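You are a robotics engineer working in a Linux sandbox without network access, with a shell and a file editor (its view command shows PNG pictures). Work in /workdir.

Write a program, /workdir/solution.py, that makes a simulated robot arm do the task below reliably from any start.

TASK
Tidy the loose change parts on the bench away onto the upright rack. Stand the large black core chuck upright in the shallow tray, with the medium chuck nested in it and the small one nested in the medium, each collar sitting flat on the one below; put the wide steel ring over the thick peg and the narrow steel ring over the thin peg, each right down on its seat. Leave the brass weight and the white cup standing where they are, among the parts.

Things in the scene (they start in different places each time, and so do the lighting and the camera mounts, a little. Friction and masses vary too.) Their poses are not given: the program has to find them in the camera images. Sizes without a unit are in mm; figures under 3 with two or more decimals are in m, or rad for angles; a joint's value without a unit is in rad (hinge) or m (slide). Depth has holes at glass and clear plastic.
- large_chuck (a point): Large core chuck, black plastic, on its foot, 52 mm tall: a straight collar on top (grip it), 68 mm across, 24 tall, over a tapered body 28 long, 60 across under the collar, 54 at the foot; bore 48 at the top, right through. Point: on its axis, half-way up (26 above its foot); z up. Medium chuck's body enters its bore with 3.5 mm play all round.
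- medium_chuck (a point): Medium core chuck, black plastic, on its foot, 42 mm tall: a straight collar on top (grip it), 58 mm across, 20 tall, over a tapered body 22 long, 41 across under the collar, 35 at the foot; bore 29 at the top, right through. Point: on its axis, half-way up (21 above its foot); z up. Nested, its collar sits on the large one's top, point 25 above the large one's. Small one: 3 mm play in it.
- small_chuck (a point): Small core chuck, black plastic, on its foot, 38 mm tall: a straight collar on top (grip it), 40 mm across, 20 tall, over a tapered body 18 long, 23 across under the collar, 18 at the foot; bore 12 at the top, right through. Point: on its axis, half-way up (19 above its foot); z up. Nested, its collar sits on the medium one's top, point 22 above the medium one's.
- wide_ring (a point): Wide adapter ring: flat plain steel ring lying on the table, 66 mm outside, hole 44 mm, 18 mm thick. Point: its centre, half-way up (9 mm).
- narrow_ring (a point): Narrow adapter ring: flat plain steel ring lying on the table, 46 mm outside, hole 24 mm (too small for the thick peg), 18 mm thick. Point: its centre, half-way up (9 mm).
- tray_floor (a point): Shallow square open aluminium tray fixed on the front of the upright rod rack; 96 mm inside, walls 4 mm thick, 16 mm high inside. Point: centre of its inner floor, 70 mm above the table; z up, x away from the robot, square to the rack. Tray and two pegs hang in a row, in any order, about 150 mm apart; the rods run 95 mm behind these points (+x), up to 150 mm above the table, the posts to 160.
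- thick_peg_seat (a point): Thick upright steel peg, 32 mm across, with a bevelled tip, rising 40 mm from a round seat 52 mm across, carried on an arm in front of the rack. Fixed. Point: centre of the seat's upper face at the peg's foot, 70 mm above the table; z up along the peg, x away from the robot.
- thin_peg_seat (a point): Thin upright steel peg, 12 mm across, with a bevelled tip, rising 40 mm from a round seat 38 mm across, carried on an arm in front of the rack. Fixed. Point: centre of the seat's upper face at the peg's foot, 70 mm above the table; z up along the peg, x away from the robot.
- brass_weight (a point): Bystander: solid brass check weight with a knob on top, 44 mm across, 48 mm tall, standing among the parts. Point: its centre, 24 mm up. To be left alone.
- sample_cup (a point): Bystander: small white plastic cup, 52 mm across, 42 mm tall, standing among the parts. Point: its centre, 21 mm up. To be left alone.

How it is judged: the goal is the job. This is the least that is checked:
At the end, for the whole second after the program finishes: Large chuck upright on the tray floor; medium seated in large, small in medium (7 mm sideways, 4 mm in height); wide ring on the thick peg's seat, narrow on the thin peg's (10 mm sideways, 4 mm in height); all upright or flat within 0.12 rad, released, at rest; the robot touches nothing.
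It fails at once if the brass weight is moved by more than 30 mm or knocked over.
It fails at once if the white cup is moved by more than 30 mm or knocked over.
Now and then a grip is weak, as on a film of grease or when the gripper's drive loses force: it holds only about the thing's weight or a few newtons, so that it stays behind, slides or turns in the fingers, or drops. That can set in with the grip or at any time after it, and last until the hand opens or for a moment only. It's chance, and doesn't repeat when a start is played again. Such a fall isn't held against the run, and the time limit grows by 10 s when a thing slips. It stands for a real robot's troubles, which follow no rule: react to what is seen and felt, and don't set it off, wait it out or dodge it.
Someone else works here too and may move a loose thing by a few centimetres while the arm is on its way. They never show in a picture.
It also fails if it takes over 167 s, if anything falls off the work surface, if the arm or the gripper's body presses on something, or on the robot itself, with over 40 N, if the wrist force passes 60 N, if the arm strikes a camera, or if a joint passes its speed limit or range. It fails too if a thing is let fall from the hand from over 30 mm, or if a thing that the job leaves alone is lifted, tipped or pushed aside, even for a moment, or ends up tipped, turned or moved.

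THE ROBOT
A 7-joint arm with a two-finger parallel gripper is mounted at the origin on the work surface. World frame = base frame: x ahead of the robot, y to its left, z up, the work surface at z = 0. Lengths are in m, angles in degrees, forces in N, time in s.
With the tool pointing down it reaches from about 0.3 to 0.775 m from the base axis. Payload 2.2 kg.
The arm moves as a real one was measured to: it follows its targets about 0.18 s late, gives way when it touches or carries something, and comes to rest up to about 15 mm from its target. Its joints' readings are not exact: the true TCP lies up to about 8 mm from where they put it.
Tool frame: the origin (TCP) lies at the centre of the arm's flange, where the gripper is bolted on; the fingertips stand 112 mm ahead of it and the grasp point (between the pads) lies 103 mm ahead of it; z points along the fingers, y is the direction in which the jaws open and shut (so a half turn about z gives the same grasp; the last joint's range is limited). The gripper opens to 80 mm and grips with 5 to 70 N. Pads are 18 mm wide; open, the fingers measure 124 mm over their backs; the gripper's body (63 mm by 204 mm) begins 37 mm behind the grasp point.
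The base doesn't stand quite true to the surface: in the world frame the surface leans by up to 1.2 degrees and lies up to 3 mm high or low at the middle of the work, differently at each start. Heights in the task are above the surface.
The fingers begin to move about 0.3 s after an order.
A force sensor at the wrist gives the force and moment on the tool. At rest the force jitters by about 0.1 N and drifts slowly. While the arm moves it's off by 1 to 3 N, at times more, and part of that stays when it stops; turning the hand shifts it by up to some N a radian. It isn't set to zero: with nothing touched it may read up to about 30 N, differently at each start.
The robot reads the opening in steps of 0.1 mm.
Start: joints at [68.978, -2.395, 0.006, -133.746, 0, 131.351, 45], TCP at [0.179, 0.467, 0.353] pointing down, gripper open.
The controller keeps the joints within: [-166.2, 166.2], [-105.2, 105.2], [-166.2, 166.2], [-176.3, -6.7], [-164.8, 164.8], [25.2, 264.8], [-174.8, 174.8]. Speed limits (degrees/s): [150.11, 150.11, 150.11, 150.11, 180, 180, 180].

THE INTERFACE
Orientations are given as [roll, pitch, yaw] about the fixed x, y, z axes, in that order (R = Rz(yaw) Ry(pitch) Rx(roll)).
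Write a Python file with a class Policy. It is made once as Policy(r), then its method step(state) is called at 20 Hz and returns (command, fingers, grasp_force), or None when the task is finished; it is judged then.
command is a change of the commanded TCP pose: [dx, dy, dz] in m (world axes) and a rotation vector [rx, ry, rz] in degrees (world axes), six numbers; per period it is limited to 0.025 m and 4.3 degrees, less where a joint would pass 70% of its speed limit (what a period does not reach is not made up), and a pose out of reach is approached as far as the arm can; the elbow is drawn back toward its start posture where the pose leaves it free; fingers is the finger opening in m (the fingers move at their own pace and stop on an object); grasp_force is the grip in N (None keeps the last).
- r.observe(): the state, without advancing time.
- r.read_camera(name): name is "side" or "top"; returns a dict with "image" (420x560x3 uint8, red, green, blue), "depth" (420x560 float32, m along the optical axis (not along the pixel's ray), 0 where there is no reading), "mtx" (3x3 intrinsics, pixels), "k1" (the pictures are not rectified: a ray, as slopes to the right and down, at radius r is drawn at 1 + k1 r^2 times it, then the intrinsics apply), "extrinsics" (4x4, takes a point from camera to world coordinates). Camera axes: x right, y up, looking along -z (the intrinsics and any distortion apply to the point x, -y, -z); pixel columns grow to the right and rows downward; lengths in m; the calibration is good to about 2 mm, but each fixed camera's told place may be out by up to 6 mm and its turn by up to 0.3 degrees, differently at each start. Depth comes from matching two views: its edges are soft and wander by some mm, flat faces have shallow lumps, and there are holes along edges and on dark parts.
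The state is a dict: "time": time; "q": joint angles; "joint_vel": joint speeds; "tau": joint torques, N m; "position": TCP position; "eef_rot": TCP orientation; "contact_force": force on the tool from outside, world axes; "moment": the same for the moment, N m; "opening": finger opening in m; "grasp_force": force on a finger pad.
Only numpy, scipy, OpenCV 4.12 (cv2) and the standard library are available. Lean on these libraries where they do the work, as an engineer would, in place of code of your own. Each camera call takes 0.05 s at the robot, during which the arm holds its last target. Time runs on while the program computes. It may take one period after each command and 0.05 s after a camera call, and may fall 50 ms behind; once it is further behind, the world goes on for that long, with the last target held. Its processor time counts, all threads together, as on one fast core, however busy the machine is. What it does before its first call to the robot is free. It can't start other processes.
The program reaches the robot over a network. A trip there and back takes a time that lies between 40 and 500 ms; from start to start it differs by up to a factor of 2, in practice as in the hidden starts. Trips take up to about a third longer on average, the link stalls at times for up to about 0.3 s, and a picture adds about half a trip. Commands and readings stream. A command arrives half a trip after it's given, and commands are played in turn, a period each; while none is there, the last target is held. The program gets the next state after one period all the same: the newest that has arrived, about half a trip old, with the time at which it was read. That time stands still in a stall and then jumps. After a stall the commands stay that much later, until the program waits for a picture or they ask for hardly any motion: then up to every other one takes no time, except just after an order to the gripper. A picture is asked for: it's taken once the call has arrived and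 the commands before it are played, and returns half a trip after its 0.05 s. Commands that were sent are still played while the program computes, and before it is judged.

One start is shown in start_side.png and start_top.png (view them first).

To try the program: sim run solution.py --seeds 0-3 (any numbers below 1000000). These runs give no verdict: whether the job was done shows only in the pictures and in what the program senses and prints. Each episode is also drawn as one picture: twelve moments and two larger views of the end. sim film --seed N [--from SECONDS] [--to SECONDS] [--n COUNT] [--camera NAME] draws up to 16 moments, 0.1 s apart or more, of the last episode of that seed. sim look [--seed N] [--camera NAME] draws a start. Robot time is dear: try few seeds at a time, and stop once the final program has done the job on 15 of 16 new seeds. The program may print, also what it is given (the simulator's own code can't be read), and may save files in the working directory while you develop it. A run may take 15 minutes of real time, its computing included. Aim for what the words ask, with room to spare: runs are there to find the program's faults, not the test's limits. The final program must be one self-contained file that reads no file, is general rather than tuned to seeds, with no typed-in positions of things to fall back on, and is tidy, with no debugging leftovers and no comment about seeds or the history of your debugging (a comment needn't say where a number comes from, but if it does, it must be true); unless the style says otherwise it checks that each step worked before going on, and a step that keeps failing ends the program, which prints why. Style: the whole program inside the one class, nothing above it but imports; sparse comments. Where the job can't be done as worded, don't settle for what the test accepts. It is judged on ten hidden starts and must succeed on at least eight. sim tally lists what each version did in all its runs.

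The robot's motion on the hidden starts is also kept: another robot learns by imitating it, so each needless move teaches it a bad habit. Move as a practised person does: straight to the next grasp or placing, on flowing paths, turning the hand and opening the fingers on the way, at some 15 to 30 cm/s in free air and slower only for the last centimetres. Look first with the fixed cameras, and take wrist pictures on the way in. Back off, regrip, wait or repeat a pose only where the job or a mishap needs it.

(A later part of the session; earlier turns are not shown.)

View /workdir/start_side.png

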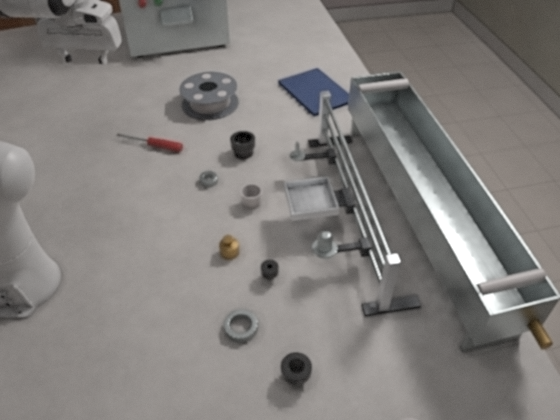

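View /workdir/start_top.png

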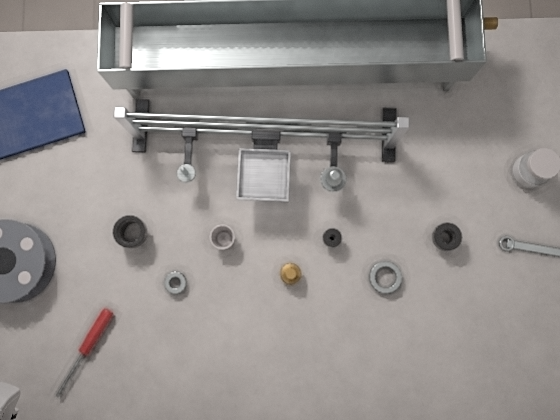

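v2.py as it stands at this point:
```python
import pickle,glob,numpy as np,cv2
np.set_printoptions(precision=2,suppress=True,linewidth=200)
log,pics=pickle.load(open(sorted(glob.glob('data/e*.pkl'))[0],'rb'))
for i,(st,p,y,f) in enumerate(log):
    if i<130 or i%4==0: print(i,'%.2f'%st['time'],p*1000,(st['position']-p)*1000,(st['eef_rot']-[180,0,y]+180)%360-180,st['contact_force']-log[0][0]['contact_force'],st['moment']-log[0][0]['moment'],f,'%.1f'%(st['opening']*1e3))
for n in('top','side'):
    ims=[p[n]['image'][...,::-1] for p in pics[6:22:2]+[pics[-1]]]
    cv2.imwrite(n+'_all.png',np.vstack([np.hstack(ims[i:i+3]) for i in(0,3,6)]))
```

```bash
cd /workdir; ls -la data/e*; cat > salv.py <<'E'
import pickle,glob
for i,f in enumerate(sorted(glob.glob('data/e1*.pkl'))):
    u=pickle._Unpickler(open(f,'rb'))
    try:u.load()
    except Exception as e: print(repr(e))
    o=list(u.memo.values())
    log=[x for x in o if isinstance(x,list) and len(x)>100][0]
    pics=[x for x in o if isinstance(x,dict) and 'st' in x and 'top' in x]
    print(len(log),len(pics)); pickle.dump((log,pics),open('data/x%d.pkl'%i,'wb'))
E
python3 salv.py; sed -i 's#data/e\*#data/x*#; s#pics\[6:22:2\]+\[pics\[-1\]\]#(pics[6:22:2]+[pics[-1]]*9)[:9]#' v2.py; python3 v2.py | cut -c1-170 > o.txt; head -130 o.txt | awk 'NR%3==0'; tail -n +131 o.txt | tail -n 170
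```

View /workdir/top_all.png

View /workdir/side_all.png

```text
-rw-r--r-- 1 agent agent 67108864 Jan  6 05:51 data/e1799214716919.pkl
-rw-r--r-- 1 agent agent 67108864 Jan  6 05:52 data/e1799214721897.pkl
EOFError()
707 20
EOFError()
708 20
2 1.89 [184.1  463.62 352.56] [-4.73  3.29  1.66] [-0.   -0.09  0.77] [ 0.08 -0.05  0.01] [-0.   -0.01  0.01] 0.08 80.5
5 2.04 [197.19 454.54 347.98] [-17.51  12.24   6.24] [ 0.   -0.09  2.85] [-0.21  0.2  -0.24] [0.   0.03 0.01] 0.08 80.5
8 2.19 [216.97 440.82 341.06] [-32.37  23.93  13.02] [ 0.02 -0.07  5.45] [-0.96  0.58  0.09] [0.05 0.08 0.01] 0.08 80.2
11 2.33 [241.75 423.63 332.38] [-44.51  33.98  19.11] [0.05 0.24 7.81] [-0.47  1.22 -0.04] [0.04 0.07 0.01] 0.08 80.0
14 2.48 [269.88 404.12 322.54] [-51.57  39.81  23.01] [0.11 0.44 9.44] [-0.51  0.15 -0.48] [0.04 0.03 0.01] 0.08 80.0
17 2.63 [299.68 383.45 312.11] [-55.64  42.33  25.45] [ 0.17  0.43 10.39] [ 0.3  -0.09 -0.1 ] [0.   0.01 0.01] 0.08 80.0
20 2.79 [329.48 362.78 301.68] [-55.54  41.35  25.84] [ 0.18  0.39 10.5 ] [ 0.78  0.16 -0.55] [-0.02  0.03  0.  ] 0.08 80.0
23 2.93 [357.61 343.27 291.83] [-55.79  40.47  25.97] [ 0.09  0.35 10.62] [1.12 0.37 0.09] [-0.03  0.01  0.01] 0.08 80.0
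26 3.09 [382.4  326.08 283.16] [-50.02  34.57  23.55] [-0.15  0.3   9.73] [1.35 0.8  0.15] [-0.03  0.01  0.02] 0.08 80.0
29 3.24 [402.18 312.36 276.24] [-44.37  26.2   19.53] [-0.47  0.25  8.62] [ 2.01 -1.01  0.12] [-0.07  0.01  0.02] 0.08 80.0
32 3.38 [415.27 303.28 271.66] [-38.61  17.46  15.31] [-0.56  0.21  7.25] [ 1.4  -1.42 -0.59] [-0.1   0.04  0.03] 0.08 80.0
35 3.54 [420. 300. 270.] [-23.45   4.68   9.28] [-0.54  0.18  4.48] [ 2.3 -1.4 -1.1] [-0.12  0.03  0.03] 0.08 80.0
38 3.68 [420. 300. 270.] [-11.42  -3.31   4.95] [-0.56  0.2   2.49] [ 2.26 -1.25 -0.18] [-0.11 -0.    0.03] 0.08 80.0
41 3.83 [420. 300. 270.] [-5.14 -6.76  2.49] [-0.66  0.26  1.56] [ 2.36 -1.55 -0.06] [-0.12  0.04  0.04] 0.08 80.0
44 3.99 [420. 300. 270.] [-4.11 -6.44  2.15] [-0.66  0.25  1.31] [ 1.73 -0.81  0.02] [-0.08  0.05  0.04] 0.08 80.0
47 4.14 [420. 300. 270.] [-4.54 -5.38  2.3 ] [-0.59  0.22  1.24] [ 1.83 -1.08 -0.2 ] [-0.07  0.07  0.02] 0.08 80.0
50 4.28 [420. 300. 270.] [-4.68 -5.08  2.27] [-0.52  0.23  1.2 ] [ 2.1  -0.92 -0.09] [-0.09  0.04  0.05] 0.08 80.0
53 4.43 [420. 300. 270.] [-4.58 -5.18  2.17] [-0.45  0.24  1.14] [ 1.91 -0.91 -0.4 ] [-0.1   0.04  0.04] 0.08 80.0
56 4.58 [420. 300. 270.] [-4.52 -5.21  2.11] [-0.38  0.25  1.09] [ 2.05 -1.04 -0.26] [-0.1   0.05  0.03] 0.08 80.0
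59 4.72 [420. 300. 270.] [-4.49 -5.16  2.08] [-0.32  0.26  1.06] [ 1.94 -1.01 -0.25] [-0.09  0.04  0.03] 0.08 80.0
62 5.50 [425.93 300.   268.52] [-10.39  -5.1    3.45] [-0.18  0.28  3.2 ] [ 1.73 -1.17 -0.35] [-0.1   0.05  0.04] 0.08 80.0
65 5.66 [440.74 300.   264.81] [-24.75  -5.22   7.34] [-0.17  0.24  8.37] [ 1.62 -1.08 -0.18] [-0.1   0.08  0.05] 0.08 80.0
68 5.79 [460. 300. 260.] [-39.92  -5.85  12.35] [-0.21  0.08 13.57] [ 1.68 -1.56  0.14] [-0.11  0.1   0.05] 0.08 80.0
71 5.95 [479.26 300.   255.19] [-47.09  -6.69  15.65] [-0.37 -0.24 15.88] [ 2.53 -1.55  0.47] [-0.13  0.11  0.05] 0.08 80.0
74 6.11 [494.07 300.   251.48] [-43.71  -6.98  15.  ] [-0.33 -0.58 14.51] [ 2.31 -1.61  0.25] [-0.13  0.14  0.06] 0.08 80.0
77 6.26 [500. 300. 250.] [-30.74  -7.15  10.67] [-0.22 -0.86  9.97] [ 2.12 -2.75 -0.01] [-0.15  0.11  0.05] 0.08 80.0
80 6.40 [500. 300. 250.] [-16.13  -6.79   5.34] [-0.24 -0.91  4.97] [ 2.96 -2.67 -0.5 ] [-0.16  0.1   0.08] 0.08 80.0
83 6.55 [500. 300. 250.] [-7.75 -5.81  1.69] [-0.4  -0.88  2.4 ] [ 2.59 -3.01 -0.43] [-0.14  0.13  0.08] 0.08 80.0
86 6.70 [500. 300. 250.] [-5.36 -5.14  0.9 ] [-0.46 -0.86  1.57] [ 3.14 -2.46 -0.18] [-0.13  0.15  0.09] 0.08 80.0
89 6.85 [500. 300. 250.] [-4.99 -4.67  1.35] [-0.38 -0.83  1.27] [ 2.73 -2.6  -0.16] [-0.15  0.18  0.11] 0.08 80.0
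92 7.00 [500. 300. 250.] [-4.94 -4.43  1.38] [-0.26 -0.76  1.13] [ 2.46 -2.5  -0.16] [-0.15  0.18  0.1 ] 0.08 80.0
95 7.16 [500. 300. 250.] [-4.92 -4.39  1.22] [-0.14 -0.68  1.03] [ 2.55 -2.5   0.08] [-0.15  0.18  0.09] 0.08 80.0
98 7.30 [500. 300. 250.] [-4.88 -4.36  1.14] [-0.03 -0.61  0.96] [ 2.74 -2.72 -0.25] [-0.15  0.15  0.08] 0.08 80.0
101 7.45 [500. 300. 250.] [-4.87 -4.3   1.04] [ 0.08 -0.54  0.89] [ 2.82 -2.88 -0.3 ] [-0.18  0.15  0.09] 0.08 80.0
104 8.21 [496.82 292.05 250.  ] [-1.61  3.76  0.89] [ 0.31 -0.41  0.76] [ 3.12 -2.59 -0.16] [-0.17  0.13  0.08] 0.08 80.0
107 8.37 [488.39 270.97 250.  ] [ 7.08 24.4   0.89] [ 0.32 -0.4   0.7 ] [ 2.81 -2.7  -0.25] [-0.15  0.16  0.09] 0.08 80.0
110 8.51 [476.36 240.9  250.  ] [20.9  50.52  0.37] [ 0.29 -0.32  0.27] [ 3.1  -1.25  0.29] [-0.07  0.1   0.09] 0.08 80.0
113 8.67 [462.4 206.  250. ] [33.39 69.55 -4.27] [-0.17  0.43 -0.89] [ 3.11 -2.44 -0.97] [-0.08  0.11  0.08] 0.08 80.0
116 8.82 [448.16 170.4  250.  ] [40.45 77.81 -7.03] [-0.44  0.84 -1.51] [ 2.94 -1.83 -1.09] [-0.07  0.1   0.09] 0.08 80.0
119 8.96 [435.3  138.26 250.  ] [43.   76.61 -7.06] [-0.53  0.97 -1.78] [ 2.65 -3.57 -0.34] [-0.14  0.09  0.08] 0.08 80.0
122 9.11 [425.49 113.72 250.  ] [39.46 63.85 -6.11] [-0.54  1.03 -1.93] [ 2.33 -3.41 -0.25] [-0.17  0.1   0.08] 0.08 80.0
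125 9.26 [420.37 100.93 250.  ] [30.56 43.02 -5.31] [-0.5   1.07 -1.97] [ 2.9  -3.47  0.16] [-0.19  0.12  0.09] 0.08 80.0
128 9.40 [420. 100. 250.] [19.29 19.73 -4.71] [-0.41  1.07 -1.93] [ 1.78 -3.93  0.32] [-0.24  0.14  0.09] 0.08 80.0
132 9.60 [420. 100. 250.] [ 9.17  3.96 -3.55] [-0.21  0.98 -1.8 ] [ 2.78 -3.85  0.32] [-0.24  0.15  0.1 ] 0.08 80.0
136 9.82 [420. 100. 250.] [ 6.66  3.08 -2.98] [-0.12  0.88 -1.65] [ 2.93 -3.24 -0.14] [-0.17  0.11  0.09] 0.08 80.0
140 10.02 [420. 100. 250.] [ 6.46  3.66 -3.04] [-0.1   0.88 -1.57] [ 2.65 -3.34  0.07] [-0.18  0.11  0.09] 0.08 80.0
144 10.21 [420. 100. 250.] [ 6.49  3.61 -3.04] [-0.09  0.88 -1.58] [ 2.78 -3.28  0.07] [-0.16  0.1   0.09] 0.08 80.0
148 10.41 [420. 100. 250.] [ 6.51  3.55 -3.05] [-0.08  0.88 -1.59] [ 2.79 -3.32  0.05] [-0.18  0.09  0.1 ] 0.08 80.0
152 11.26 [423.94 100.98 250.59] [ 2.58  2.51 -3.66] [-0.05  0.88 -1.6 ] [ 2.78 -3.32  0.07] [-0.16  0.11  0.08] 0.08 80.0
156 11.46 [451.25 107.81 254.69] [-24.68  -4.25  -7.7 ] [-0.04  0.85 -1.59] [ 2.96 -3.33 -0.08] [-0.18  0.12  0.08] 0.08 80.0
160 11.65 [495.23 118.81 261.28] [-63.6  -13.73  -9.99] [ 0.16  0.11 -1.48] [ 2.03 -3.41  0.01] [-0.2   0.25  0.09] 0.08 80.0
164 11.85 [544.77 131.19 268.72] [-85.41 -19.31  -4.08] [ 0.31 -1.18 -1.32] [ 1.71 -3.68  0.44] [-0.19  0.27  0.09] 0.08 80.0
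168 12.03 [588.75 142.19 275.31] [-88.83 -20.63  -0.71] [-0.01 -1.52 -1.19] [ 2.37 -3.44 -0.48] [-0.16  0.21  0.11] 0.08 80.0
172 12.26 [616.06 149.02 279.41] [-62.89 -14.32   1.96] [-0.55 -1.46 -1.07] [ 2.75 -1.87 -0.12] [-0.14  0.18  0.1 ] 0.08 80.0
176 12.45 [620. 150. 280.] [-30.49  -6.13   3.51] [-0.88 -1.26 -1.01] [ 2.66 -2.59  0.55] [-0.12  0.1   0.11] 0.08 80.0
180 12.65 [620. 150. 280.] [-11.29  -1.37   2.08] [-1.03 -0.99 -0.99] [ 3.41 -2.64  0.  ] [-0.11  0.12  0.1 ] 0.08 80.0
184 12.83 [620. 150. 280.] [-7.39 -0.46  0.72] [-1.01 -0.83 -1.  ] [ 3.06 -2.77 -0.03] [-0.12  0.14  0.1 ] 0.08 80.0
188 13.06 [620. 150. 280.] [-6.8  -0.26  1.29] [-0.9  -0.79 -1.01] [ 3.09 -3.04  0.02] [-0.14  0.15  0.1 ] 0.08 80.0
192 13.25 [620. 150. 280.] [-6.72 -0.24  1.37] [-0.81 -0.77 -1.02] [ 2.93 -3.05 -0.01] [-0.15  0.14  0.1 ] 0.08 80.0
196 13.45 [620. 150. 280.] [-6.72 -0.23  1.33] [-0.73 -0.74 -1.02] [ 2.58 -2.93  0.14] [-0.15  0.16  0.09] 0.08 80.0
200 14.25 [620.   147.33 280.  ] [-6.69  2.45  1.29] [-0.57 -0.7  -1.04] [ 2.66 -2.98  0.07] [-0.15  0.17  0.1 ] 0.08 80.0
204 14.47 [620.   127.78 280.  ] [-6.57 21.51  1.29] [-0.57 -0.7  -1.08] [ 2.72 -2.77  0.13] [-0.11  0.17  0.1 ] 0.08 80.0
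208 14.67 [620.    93.42 280.  ] [-4.38 46.59  1.28] [-0.58 -0.69 -1.2 ] [ 2.68 -1.96  0.05] [-0.08  0.17  0.09] 0.08 80.0
212 14.85 [620.    49.18 280.  ] [ 0.58 66.82  1.27] [-0.61 -0.67 -1.27] [ 2.43 -2.15 -0.57] [-0.09  0.17  0.09] 0.08 80.0
216 15.05 [620.   0. 280.] [ 5.68 75.41 -0.18] [-0.88 -0.46 -1.33] [ 2.5  -3.09  0.6 ] [-0.12  0.15  0.09] 0.08 80.0
220 15.27 [620.   -49.18 280.  ] [ 7.91 71.54 -2.53] [-1.3  -0.07 -1.32] [ 2.79 -2.6  -0.45] [-0.12  0.14  0.09] 0.08 80.0
224 15.46 [620.   -93.42 280.  ] [ 7.48 67.06 -2.62] [-1.57  0.06 -1.28] [ 3.08 -2.32  0.35] [-0.13  0.14  0.09] 0.08 80.0
228 15.67 [ 620.   -127.78  280.  ] [ 3.49 52.15 -2.36] [-1.57  0.16 -1.27] [ 3.68 -3.18 -0.49] [-0.14  0.14  0.08] 0.08 80.0
232 15.87 [ 620.   -147.33  280.  ] [-2.23 33.47 -2.08] [-1.48  0.21 -1.25] [ 3.12 -2.83 -0.58] [-0.17  0.15  0.1 ] 0.08 80.0
236 16.06 [ 620. -150.  280.] [-5.51 12.33  0.04] [-1.46 -0.03 -1.16] [ 3.1  -3.54 -0.09] [-0.19  0.15  0.11] 0.08 80.0
240 16.27 [ 620. -150.  280.] [-6.58  1.9   1.88] [-1.51 -0.24 -1.09] [ 2.71 -3.45  0.28] [-0.15  0.17  0.11] 0.08 80.0
244 16.40 [ 620. -150.  280.] [-6.43  2.22  1.96] [-1.49 -0.26 -1.01] [ 2.36 -3.16 -0.07] [-0.14  0.16  0.11] 0.08 80.0
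248 16.66 [ 620. -150.  280.] [-5.99  4.07  1.82] [-1.33 -0.28 -0.85] [ 2.8  -2.66 -0.17] [-0.12  0.16  0.11] 0.08 80.0
252 16.85 [ 620. -150.  280.] [-6.03  3.82  1.72] [-1.2  -0.3  -0.89] [ 2.83 -2.74 -0.23] [-0.14  0.16  0.11] 0.08 80.0
256 17.07 [ 620. -150.  280.] [-6.02  3.66  1.65] [-1.05 -0.33 -0.91] [ 2.92 -2.99 -0.18] [-0.14  0.16  0.11] 0.08 80.0
260 17.90 [ 617.44 -153.21  279.36] [-3.37  6.86  2.21] [-0.77 -0.39 -0.94] [ 2.68 -3.12 -0.36] [-0.15  0.17  0.09] 0.08 80.0
264 18.09 [ 599.76 -175.3   274.94] [14.16 28.35  6.61] [-0.77 -0.39 -1.  ] [ 2.7  -2.71  0.02] [-0.12  0.16  0.1 ] 0.08 80.0
268 18.28 [ 571.67 -210.41  267.92] [39.08 52.42 12.96] [-0.75 -0.3  -1.17] [ 4.05 -2.24  0.28] [-0.09  0.08  0.11] 0.08 80.0
272 18.49 [ 540.74 -249.07  260.19] [53.59 58.16 11.36] [-0.58  0.58 -1.31] [ 3.16 -2.44 -0.02] [-0.11  0.09  0.09] 0.08 80.0
276 18.69 [ 514.55 -281.82  253.64] [56.1  54.64  7.78] [-0.63  0.94 -1.4 ] [ 3.01 -2.71 -0.46] [-0.16  0.09  0.09] 0.08 80.0
280 18.89 [ 500.66 -299.17  250.17] [42.71 37.62  4.71] [-0.75  1.07 -1.28] [ 3.31 -2.91 -0.02] [-0.16  0.11  0.09] 0.08 80.0
284 19.09 [ 500. -300.  250.] [17.84  7.97 -0.3 ] [-0.8   1.17 -1.26] [ 2.13 -3.99 -0.7 ] [-0.24  0.17  0.08] 0.08 80.0
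288 19.30 [ 500. -300.  250.] [ 6.35 -4.1  -2.58] [-0.77  1.18 -1.16] [ 2.04 -3.38 -0.44] [-0.2   0.17  0.08] 0.08 80.0
292 19.50 [ 500. -300.  250.] [ 6.52 -2.54 -2.19] [-0.72  1.1  -0.96] [ 2.91 -2.74 -0.15] [-0.15  0.11  0.1 ] 0.08 80.0
296 19.69 [ 500. -300.  250.] [ 7.19 -1.21 -1.94] [-0.67  1.06 -0.83] [ 2.96 -2.71  0.14] [-0.15  0.13  0.08] 0.08 80.0
300 19.89 [ 500. -300.  250.] [ 7.22 -1.1  -2.05] [-0.58  1.01 -0.83] [ 2.8  -2.75  0.12] [-0.16  0.13  0.09] 0.08 80.0
304 20.09 [ 500. -300.  250.] [ 7.11 -1.3  -2.11] [-0.48  0.94 -0.87] [ 2.94 -2.66  0.08] [-0.15  0.12  0.09] 0.08 80.0
308 20.96 [ 497.26 -293.14  250.  ] [ 9.86 -8.18 -2.08] [-0.28  0.82  0.64] [ 3.05 -2.89 -0.01] [-0.18  0.12  0.09] 0.08 80.0
312 21.17 [ 486.66 -266.64  250.  ] [ 19.63 -33.4   -2.44] [-0.24  0.82  6.65] [ 3.31 -3.29  0.26] [-0.21  0.1   0.11] 0.08 80.0
316 21.37 [ 470.98 -227.46  250.  ] [ 29.07 -60.33  -4.15] [-0.03  0.8  12.49] [ 2.8  -4.    0.19] [-0.28  0.11  0.12] 0.08 80.0
320 21.55 [ 453.36 -183.4   250.  ] [ 37.6  -75.19  -5.36] [ 0.09  0.88 16.1 ] [ 2.24 -3.48  0.07] [-0.25  0.14  0.11] 0.08 80.0
324 21.76 [ 436.91 -142.27  250.  ] [ 39.71 -69.83  -5.55] [ 0.2   1.   15.95] [ 3.27 -3.59  0.49] [-0.22  0.16  0.12] 0.08 80.0
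328 21.96 [ 424.75 -111.87  250.  ] [ 34.6  -54.81  -5.3 ] [ 0.27  1.18 13.2 ] [ 2.81 -3.6  -0.15] [-0.19  0.22  0.14] 0.08 80.0
332 22.15 [ 420. -100.  250.] [ 23.4  -30.24  -4.8 ] [0.22 1.31 7.92] [ 2.46 -4.49 -0.66] [-0.14  0.23  0.14] 0.08 80.0
336 22.37 [ 420. -100.  250.] [10.81 -6.33 -3.79] [0.07 1.24 2.5 ] [ 1.87 -3.73 -0.22] [-0.12  0.27  0.13] 0.08 80.0
340 22.56 [ 420. -100.  250.] [ 6.78 -3.29 -2.9 ] [0.07 1.12 0.98] [ 2.27 -5.74 -0.18] [-0.2   0.25  0.16] 0.08 80.0
344 22.76 [ 420. -100.  250.] [ 6.28 -3.17 -2.99] [0.08 1.1  0.57] [ 2.22 -5.64 -0.31] [-0.19  0.25  0.18] 0.08 80.0
348 22.94 [ 420. -100.  250.] [ 6.28 -3.16 -3.  ] [0.08 1.1  0.49] [ 2.4  -5.41 -0.22] [-0.19  0.24  0.16] 0.08 80.0
352 23.16 [ 420. -100.  250.] [ 6.28 -3.18 -2.99] [0.08 1.1  0.46] [ 2.3  -5.64 -0.26] [-0.19  0.25  0.18] 0.08 80.0
356 23.36 [ 420. -100.  250.] [ 6.27 -3.18 -2.99] [0.08 1.1  0.46] [ 2.37 -5.63 -0.25] [-0.19  0.26  0.18] 0.08 80.0
360 24.06 [414.66 -94.07 247.03] [11.62 -9.12 -0.02] [ 0.08  1.1  -2.21] [ 2.31 -5.68 -0.35] [-0.2   0.26  0.16] 0.08 80.0
364 24.38 [400.98 -78.87 239.43] [ 25.05 -24.24   7.34] [ 0.07  1.1  -9.04] [ 2.38 -5.87 -0.22] [-0.2   0.24  0.17] 0.08 80.0
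368 24.57 [382.47 -58.3  229.15] [ 41.97 -43.03  16.14] [ -0.08   1.06 -17.88] [ 2.92 -5.95  0.19] [-0.23  0.22  0.16] 0.08 80.0
372 24.78 [362.64 -36.27 218.13] [ 53.06 -51.69  20.08] [ -0.26   1.11 -23.46] [ 2.02 -5.49  0.35] [-0.21  0.18  0.17] 0.08 80.0
376 24.98 [345.01 -16.68 208.34] [ 54.9  -51.09  19.5 ] [ -0.22   1.22 -24.28] [ 2.55 -5.58 -0.07] [-0.2   0.17  0.14] 0.08 80.0
380 25.18 [333.09  -3.43 201.71] [ 48.   -42.69  15.31] [ -0.16   1.26 -21.08] [ 2.35 -4.91 -0.22] [-0.18  0.17  0.14] 0.08 80.0
384 25.38 [330.   0. 200.] [ 30.65 -23.83   6.17] [ -0.11   1.23 -12.9 ] [ 2.16 -3.4  -0.3 ] [-0.16  0.14  0.12] 0.08 80.0
388 25.58 [330.   0. 200.] [15.09 -7.85 -1.61] [-0.07  1.16 -5.68] [ 3.56 -3.22 -0.79] [-0.13  0.13  0.1 ] 0.08 80.0
392 25.77 [330.   0. 200.] [ 7.49 -1.06 -4.97] [-0.06  1.09 -2.3 ] [ 2.33 -2.52  0.08] [-0.14  0.13  0.1 ] 0.08 80.0
396 25.98 [330.   0. 200.] [ 6.58 -0.71 -4.82] [-0.06  0.99 -1.52] [ 2.83 -3.04  0.19] [-0.16  0.1   0.09] 0.08 80.0
400 26.18 [330.   0. 200.] [ 6.7  -0.72 -4.54] [-0.06  0.94 -1.37] [ 2.9  -2.99  0.09] [-0.15  0.11  0.09] 0.08 80.0
404 26.38 [330.   0. 200.] [ 6.7  -0.72 -4.54] [-0.06  0.94 -1.34] [ 2.92 -3.08  0.01] [-0.17  0.11  0.09] 0.08 80.0
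408 26.57 [330.04   0.04 200.  ] [ 6.65 -0.76 -4.55] [-0.06  0.94 -1.34] [ 2.86 -3.11  0.03] [-0.17  0.11  0.08] 0.08 80.0
412 27.52 [330.68   0.68 200.  ] [ 6.01 -1.4  -4.54] [-0.06  0.94 -1.34] [ 2.86 -3.05  0.04] [-0.16  0.12  0.09] 0.08 80.0
416 27.70 [331.04   1.04 200.  ] [ 5.65 -1.77 -4.54] [-0.06  0.94 -1.34] [ 2.85 -3.18  0.02] [-0.17  0.1   0.09] 0.08 80.0
420 27.90 [331.68   1.68 200.  ] [ 5.02 -2.41 -4.54] [-0.06  0.94 -1.34] [ 2.78 -3.16  0.04] [-0.15  0.12  0.09] 0.08 80.0
424 28.11 [332.04   2.04 200.  ] [ 4.68 -2.57 -4.51] [-0.06  0.93 -1.3 ] [ 2.81 -3.12 -0.04] [-0.16  0.1   0.08] 0.08 80.0
428 28.32 [332.68   2.68 200.  ] [ 4.08 -2.7  -4.49] [-0.06  0.91 -1.21] [ 2.72 -2.93 -0.15] [-0.18  0.11  0.07] 0.08 80.0
432 28.42 [333.04   3.04 200.  ] [ 3.71 -2.92 -4.5 ] [-0.06  0.91 -1.19] [ 2.72 -2.99  0.07] [-0.16  0.1   0.09] 0.08 80.0
436 28.71 [333.68   3.68 200.  ] [ 3.12 -2.97 -4.46] [-0.06  0.89 -1.09] [ 3.1  -2.83 -0.22] [-0.15  0.1   0.09] 0.08 80.0
440 28.92 [334.04   4.04 200.  ] [ 2.76 -3.22 -4.46] [-0.06  0.88 -1.07] [ 3.01 -2.93 -0.15] [-0.16  0.12  0.09] 0.08 80.0
444 29.09 [334.68   4.68 200.  ] [ 2.15 -3.57 -4.43] [-0.06  0.87 -1.02] [ 3.07 -3.01 -0.12] [-0.16  0.11  0.09] 0.08 80.0
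448 29.30 [335.04   5.04 200.  ] [ 1.82 -3.4  -4.4 ] [-0.07  0.85 -0.93] [ 2.91 -3.05 -0.23] [-0.17  0.11  0.09] 0.08 80.0
452 29.51 [335.68   5.68 200.  ] [ 1.21 -3.56 -4.38] [-0.07  0.84 -0.85] [ 2.8  -2.93 -0.25] [-0.17  0.11  0.07] 0.08 80.0
456 29.70 [336.04   6.04 200.  ] [ 0.87 -3.51 -4.36] [-0.07  0.82 -0.78] [ 2.98 -3.02 -0.49] [-0.16  0.11  0.09] 0.08 80.0
460 29.92 [336.68   6.68 200.  ] [ 0.25 -3.64 -4.35] [-0.07  0.81 -0.69] [ 2.78 -2.64 -0.36] [-0.14  0.11  0.1 ] 0.08 80.0
464 30.12 [337.04   7.04 200.  ] [-0.08 -3.58 -4.32] [-0.07  0.79 -0.62] [ 2.81 -2.91 -0.11] [-0.15  0.11  0.1 ] 0.08 80.0
468 30.15 [337.68   7.68 200.  ] [-0.71 -4.14 -4.3 ] [-0.07  0.78 -0.6 ] [ 2.79 -2.9  -0.04] [-0.15  0.11  0.09] 0.08 80.0
472 30.51 [337.96   7.96 200.  ] [-0.96 -3.88 -4.29] [-0.07  0.77 -0.51] [ 2.96 -2.87 -0.21] [-0.16  0.12  0.09] 0.08 80.0
476 30.72 [337.32   7.32 200.  ] [-0.29 -2.87 -4.26] [-0.07  0.75 -0.45] [ 2.82 -2.75 -0.01] [-0.16  0.09  0.08] 0.08 80.0
480 30.91 [336.96   6.96 200.  ] [ 0.08 -2.24 -4.25] [-0.07  0.74 -0.4 ] [ 2.88 -2.89  0.2 ] [-0.16  0.11  0.09] 0.08 80.0
484 31.11 [336.32   6.32 200.  ] [ 0.72 -1.61 -4.25] [-0.07  0.74 -0.41] [ 2.95 -2.9   0.12] [-0.15  0.11  0.09] 0.08 80.0
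488 31.32 [335.96   5.96 200.  ] [ 1.08 -1.25 -4.25] [-0.07  0.74 -0.4 ] [ 2.99 -2.84  0.17] [-0.15  0.11  0.09] 0.08 80.0
492 31.51 [335.32   5.32 200.  ] [ 1.72 -0.6  -4.25] [-0.07  0.75 -0.4 ] [ 2.97 -2.81  0.18] [-0.16  0.12  0.07] 0.08 80.0
496 31.70 [334.96   4.96 200.  ] [ 2.08 -0.25 -4.25] [-0.07  0.74 -0.4 ] [ 3.   -2.87  0.16] [-0.15  0.11  0.09] 0.08 80.0
500 31.82 [334.32   4.32 200.  ] [ 2.71  0.4  -4.26] [-0.07  0.75 -0.4 ] [ 3.   -2.88  0.23] [-0.16  0.11  0.08] 0.08 80.0
504 32.11 [333.96   3.96 200.  ] [ 3.07  0.75 -4.25] [-0.07  0.75 -0.4 ] [ 2.97 -2.88  0.14] [-0.14  0.12  0.08] 0.08 80.0
508 32.32 [333.32   3.32 200.  ] [ 3.73  1.4  -4.25] [-0.07  0.74 -0.4 ] [ 2.97 -2.88  0.2 ] [-0.15  0.12  0.09] 0.08 80.0
512 32.52 [332.96   2.96 200.  ] [ 4.08  1.75 -4.25] [-0.07  0.74 -0.4 ] [ 2.95 -2.84  0.17] [-0.16  0.11  0.09] 0.08 80.0
516 32.71 [332.32   2.32 200.  ] [ 4.71  2.4  -4.26] [-0.07  0.75 -0.4 ] [ 2.97 -2.84  0.09] [-0.15  0.11  0.09] 0.08 80.0
520 32.92 [331.96   1.96 200.  ] [ 5.08  2.75 -4.25] [-0.07  0.75 -0.4 ] [ 2.94 -2.95  0.2 ] [-0.15  0.1   0.08] 0.08 80.0
524 33.11 [331.32   1.32 200.  ] [ 5.71  3.39 -4.26] [-0.07  0.75 -0.4 ] [ 2.86 -2.92  0.3 ] [-0.14  0.12  0.1 ] 0.08 80.0
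528 33.31 [330.96   0.96 200.  ] [ 6.08  3.73 -4.25] [-0.07  0.75 -0.41] [ 3.05 -2.79  0.19] [-0.16  0.11  0.09] 0.08 80.0
532 33.51 [330.32   0.32 200.  ] [ 6.73  4.07 -4.25] [-0.07  0.74 -0.46] [ 2.88 -2.73  0.17] [-0.15  0.12  0.09] 0.08 80.0
536 33.69 [330.   0. 200.] [ 7.03  4.13 -4.26] [-0.07  0.75 -0.51] [ 2.93 -2.73 -0.03] [-0.15  0.11  0.09] 0 80.0
540 33.90 [330.   0. 200.] [ 6.8   3.72 -4.39] [-0.07  0.77 -0.57] [ 2.95 -3.02  0.24] [-0.17  0.11  0.1 ] 0 80.0
544 34.12 [330.   0. 200.] [ 6.68  3.64 -4.46] [-0.07  0.79 -0.59] [ 2.86 -2.95  0.1 ] [-0.16  0.12  0.09] 0 79.3
548 34.31 [330.   0. 200.] [ 6.67  3.64 -4.47] [-0.07  0.79 -0.59] [ 2.79 -2.94  0.12] [-0.16  0.11  0.08] 0 62.6
552 34.39 [330.   0. 200.] [ 6.68  3.64 -4.45] [-0.07  0.79 -0.59] [ 2.8  -2.96  0.13] [-0.14  0.1   0.09] 0 54.3
556 34.72 [330.   0. 200.] [ 6.68  3.64 -4.46] [-0.07  0.79 -0.59] [ 2.82 -3.    0.18] [-0.15  0.11  0.08] 0 21.8
560 34.91 [330.   0. 200.] [ 6.68  3.63 -4.46] [-0.07  0.79 -0.59] [ 2.87 -2.97  0.15] [-0.17  0.11  0.09] 0 3.0
564 35.11 [330.   0. 200.] [ 6.68  3.64 -4.46] [-0.07  0.79 -0.59] [ 2.91 -2.92  0.06] [-0.17  0.11  0.1 ] 0 0.4
568 35.62 [330.     0.   179.43] [ 6.68  3.64 16.1 ] [-0.07  0.79 -0.59] [ 2.81 -3.    0.07] [-0.15  0.1   0.09] 0 0.4
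572 35.83 [330.     0.   137.79] [ 5.7   3.63 56.81] [-0.05  0.42 -0.59] [ 2.68 -2.61  1.07] [-0.15  0.13  0.1 ] 0 0.4
576 36.03 [330.   0. 135.] [ 1.07  0.91 37.44] [-0.16 -0.68  0.29] [ 3.66 -2.65  1.11] [-0.15  0.07  0.11] 0 0.4
580 36.23 [330.   0. 135.] [-7.43 -2.42  6.99] [0.14 0.19 0.33] [ 2.03 -3.   -1.86] [-0.15  0.19  0.08] 0 0.4
584 36.42 [330.    0.  134.5] [-6.56 -2.1   1.33] [0.2  0.43 0.36] [ 2.28 -2.78 -0.58] [-0.16  0.16  0.08] 0 0.4
588 36.64 [330.    0.  132.5] [-4.94 -1.54  3.92] [0.19 0.25 0.42] [ 2.68 -2.75 -0.09] [-0.16  0.14  0.1 ] 0 0.4
592 36.83 [330.    0.  130.5] [-4.93 -1.61  5.92] [0.16 0.25 0.42] [ 2.57 -2.69  0.06] [-0.17  0.15  0.08] 0 0.4
596 37.02 [330.    0.  128.5] [-4.95 -1.64  7.66] [0.13 0.2  0.43] [ 2.84 -2.67 -0.05] [-0.17  0.13  0.11] 0 0.4
600 37.24 [330.    0.  126.5] [-5.5  -1.58  7.99] [0.13 0.18 0.45] [ 2.61 -3.2   0.17] [-0.17  0.14  0.09] 0 0.4
604 37.42 [330.    0.  124.5] [-5.69 -1.55  8.15] [0.14 0.19 0.46] [ 3.07 -3.12  0.1 ] [-0.17  0.14  0.09] 0 0.4
608 37.64 [330.    0.  122.5] [-5.65 -1.54  8.  ] [0.14 0.19 0.47] [ 2.76 -3.14 -0.08] [-0.15  0.13  0.09] 0 0.4
612 37.83 [330.    0.  120.5] [-5.63 -1.51  8.11] [0.15 0.2  0.48] [ 2.74 -2.8   0.17] [-0.15  0.14  0.1 ] 0 0.4
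616 38.03 [330.    0.  118.5] [-5.62 -1.46  8.17] [0.15 0.21 0.49] [ 2.53 -2.56  0.02] [-0.15  0.15  0.09] 0 0.4
620 38.23 [330.    0.  116.5] [-5.59 -1.41  8.22] [0.15 0.21 0.5 ] [ 3.11 -3.32  0.14] [-0.18  0.13  0.08] 0 0.4
624 38.43 [330.    0.  114.5] [-5.59 -1.37  8.26] [0.16 0.22 0.52] [ 3.15 -3.23  0.16] [-0.16  0.13  0.1 ] 0 0.4
628 38.62 [330.    0.  112.5] [-5.56 -1.33  8.4 ] [0.16 0.22 0.53] [ 2.7  -2.9  -0.32] [-0.17  0.14  0.09] 0 0.4
632 38.81 [330.    0.  110.5] [-5.55 -1.28  8.6 ] [0.17 0.23 0.54] [ 2.9  -2.87 -0.15] [-0.17  0.13  0.09] 0 0.4
636 39.04 [330.    0.  108.5] [-5.53 -1.21  8.44] [0.18 0.24 0.56] [ 2.85 -2.52 -0.1 ] [-0.14  0.14  0.08] 0 0.4
640 39.23 [330.    0.  106.5] [-5.45 -1.2   9.21] [0.18 0.24 0.56] [ 2.09 -2.4   1.45] [-0.15  0.24  0.09] 0 0.4
644 39.42 [330.    0.  104.5] [-5.42 -1.18 11.17] [0.17 0.22 0.57] [-1.95 -2.77  8.87] [-0.08  1.16  0.12] 0 0.4
648 39.63 [330.    0.  102.5] [-5.42 -1.14 13.17] [0.16 0.22 0.59] [-1.96 -2.7   9.05] [-0.08  1.18  0.14] 0 0.4
652 39.83 [330.    0.  100.5] [-5.43 -1.13 15.15] [0.15 0.21 0.6 ] [-3.23 -2.74 12.01] [-0.08  1.46  0.15] 0 0.4
656 40.02 [330.    0.   99.5] [-5.43 -1.1  16.13] [0.14 0.2  0.61] [-4.92 -2.81 15.03] [-0.06  1.83  0.14] 0 0.4
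660 40.24 [330.    0.   99.5] [-5.58 -1.11 16.12] [0.14 0.12 0.61] [-5.47 -2.96 17.27] [-0.06  1.96  0.16] 0 0.4
664 40.44 [330.    0.   99.5] [-5.74 -1.1  16.12] [0.14 0.05 0.61] [-5.46 -3.02 17.23] [-0.07  1.94  0.17] 0 0.4
668 41.04 [330.     0.   125.56] [-5.75 -1.1  -9.94] [0.15 0.04 0.61] [-5.49 -2.84 17.32] [-0.07  1.95  0.15] 0 0.4
672 41.24 [330.     0.   173.94] [ -5.48  -1.13 -57.74] [0.13 0.07 0.61] [ 2.74 -2.7  -0.64] [-0.14  0.16  0.1 ] 0 0.4
676 41.45 [330.   0. 200.] [  2.58   0.27 -62.91] [0.   0.51 0.43] [ 3.47 -3.33 -2.22] [-0.14  0.13  0.12] 0 0.4
680 41.64 [330.   0. 200.] [ 13.14   2.18 -21.68] [-0.22  0.26 -0.51] [ 3.21 -3.11  0.85] [-0.16  0.06  0.09] 0.08 0.4
684 41.84 [330.   0. 200.] [10.09  2.87 -1.26] [-0.39 -0.37 -0.63] [ 2.45 -3.2   0.63] [-0.14  0.16  0.11] 0.08 0.4
688 42.04 [330.   0. 200.] [ 5.77  2.49 -2.04] [-0.42 -0.07 -0.67] [ 2.76 -3.05 -0.42] [-0.15  0.18  0.09] 0.08 13.7
692 42.24 [330.   0. 200.] [ 5.23  2.27 -2.36] [-0.42 -0.   -0.69] [ 3.02 -2.94 -0.41] [-0.15  0.15  0.08] 0.08 33.6
696 42.45 [330.   0. 200.] [ 5.24  2.25 -2.36] [-0.42 -0.01 -0.69] [ 2.98 -3.05 -0.34] [-0.15  0.14  0.1 ] 0.08 54.4
700 42.64 [330.   0. 200.] [ 5.25  2.25 -2.35] [-0.42 -0.01 -0.69] [ 2.96 -3.06 -0.43] [-0.15  0.13  0.1 ] 0.08 73.7
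704 42.84 [330.   0. 200.] [ 5.25  2.26 -2.35] [-0.42 -0.01 -0.69] [ 2.97 -2.96 -0.29] [-0.14  0.15  0.09] 0.08 79.9
```

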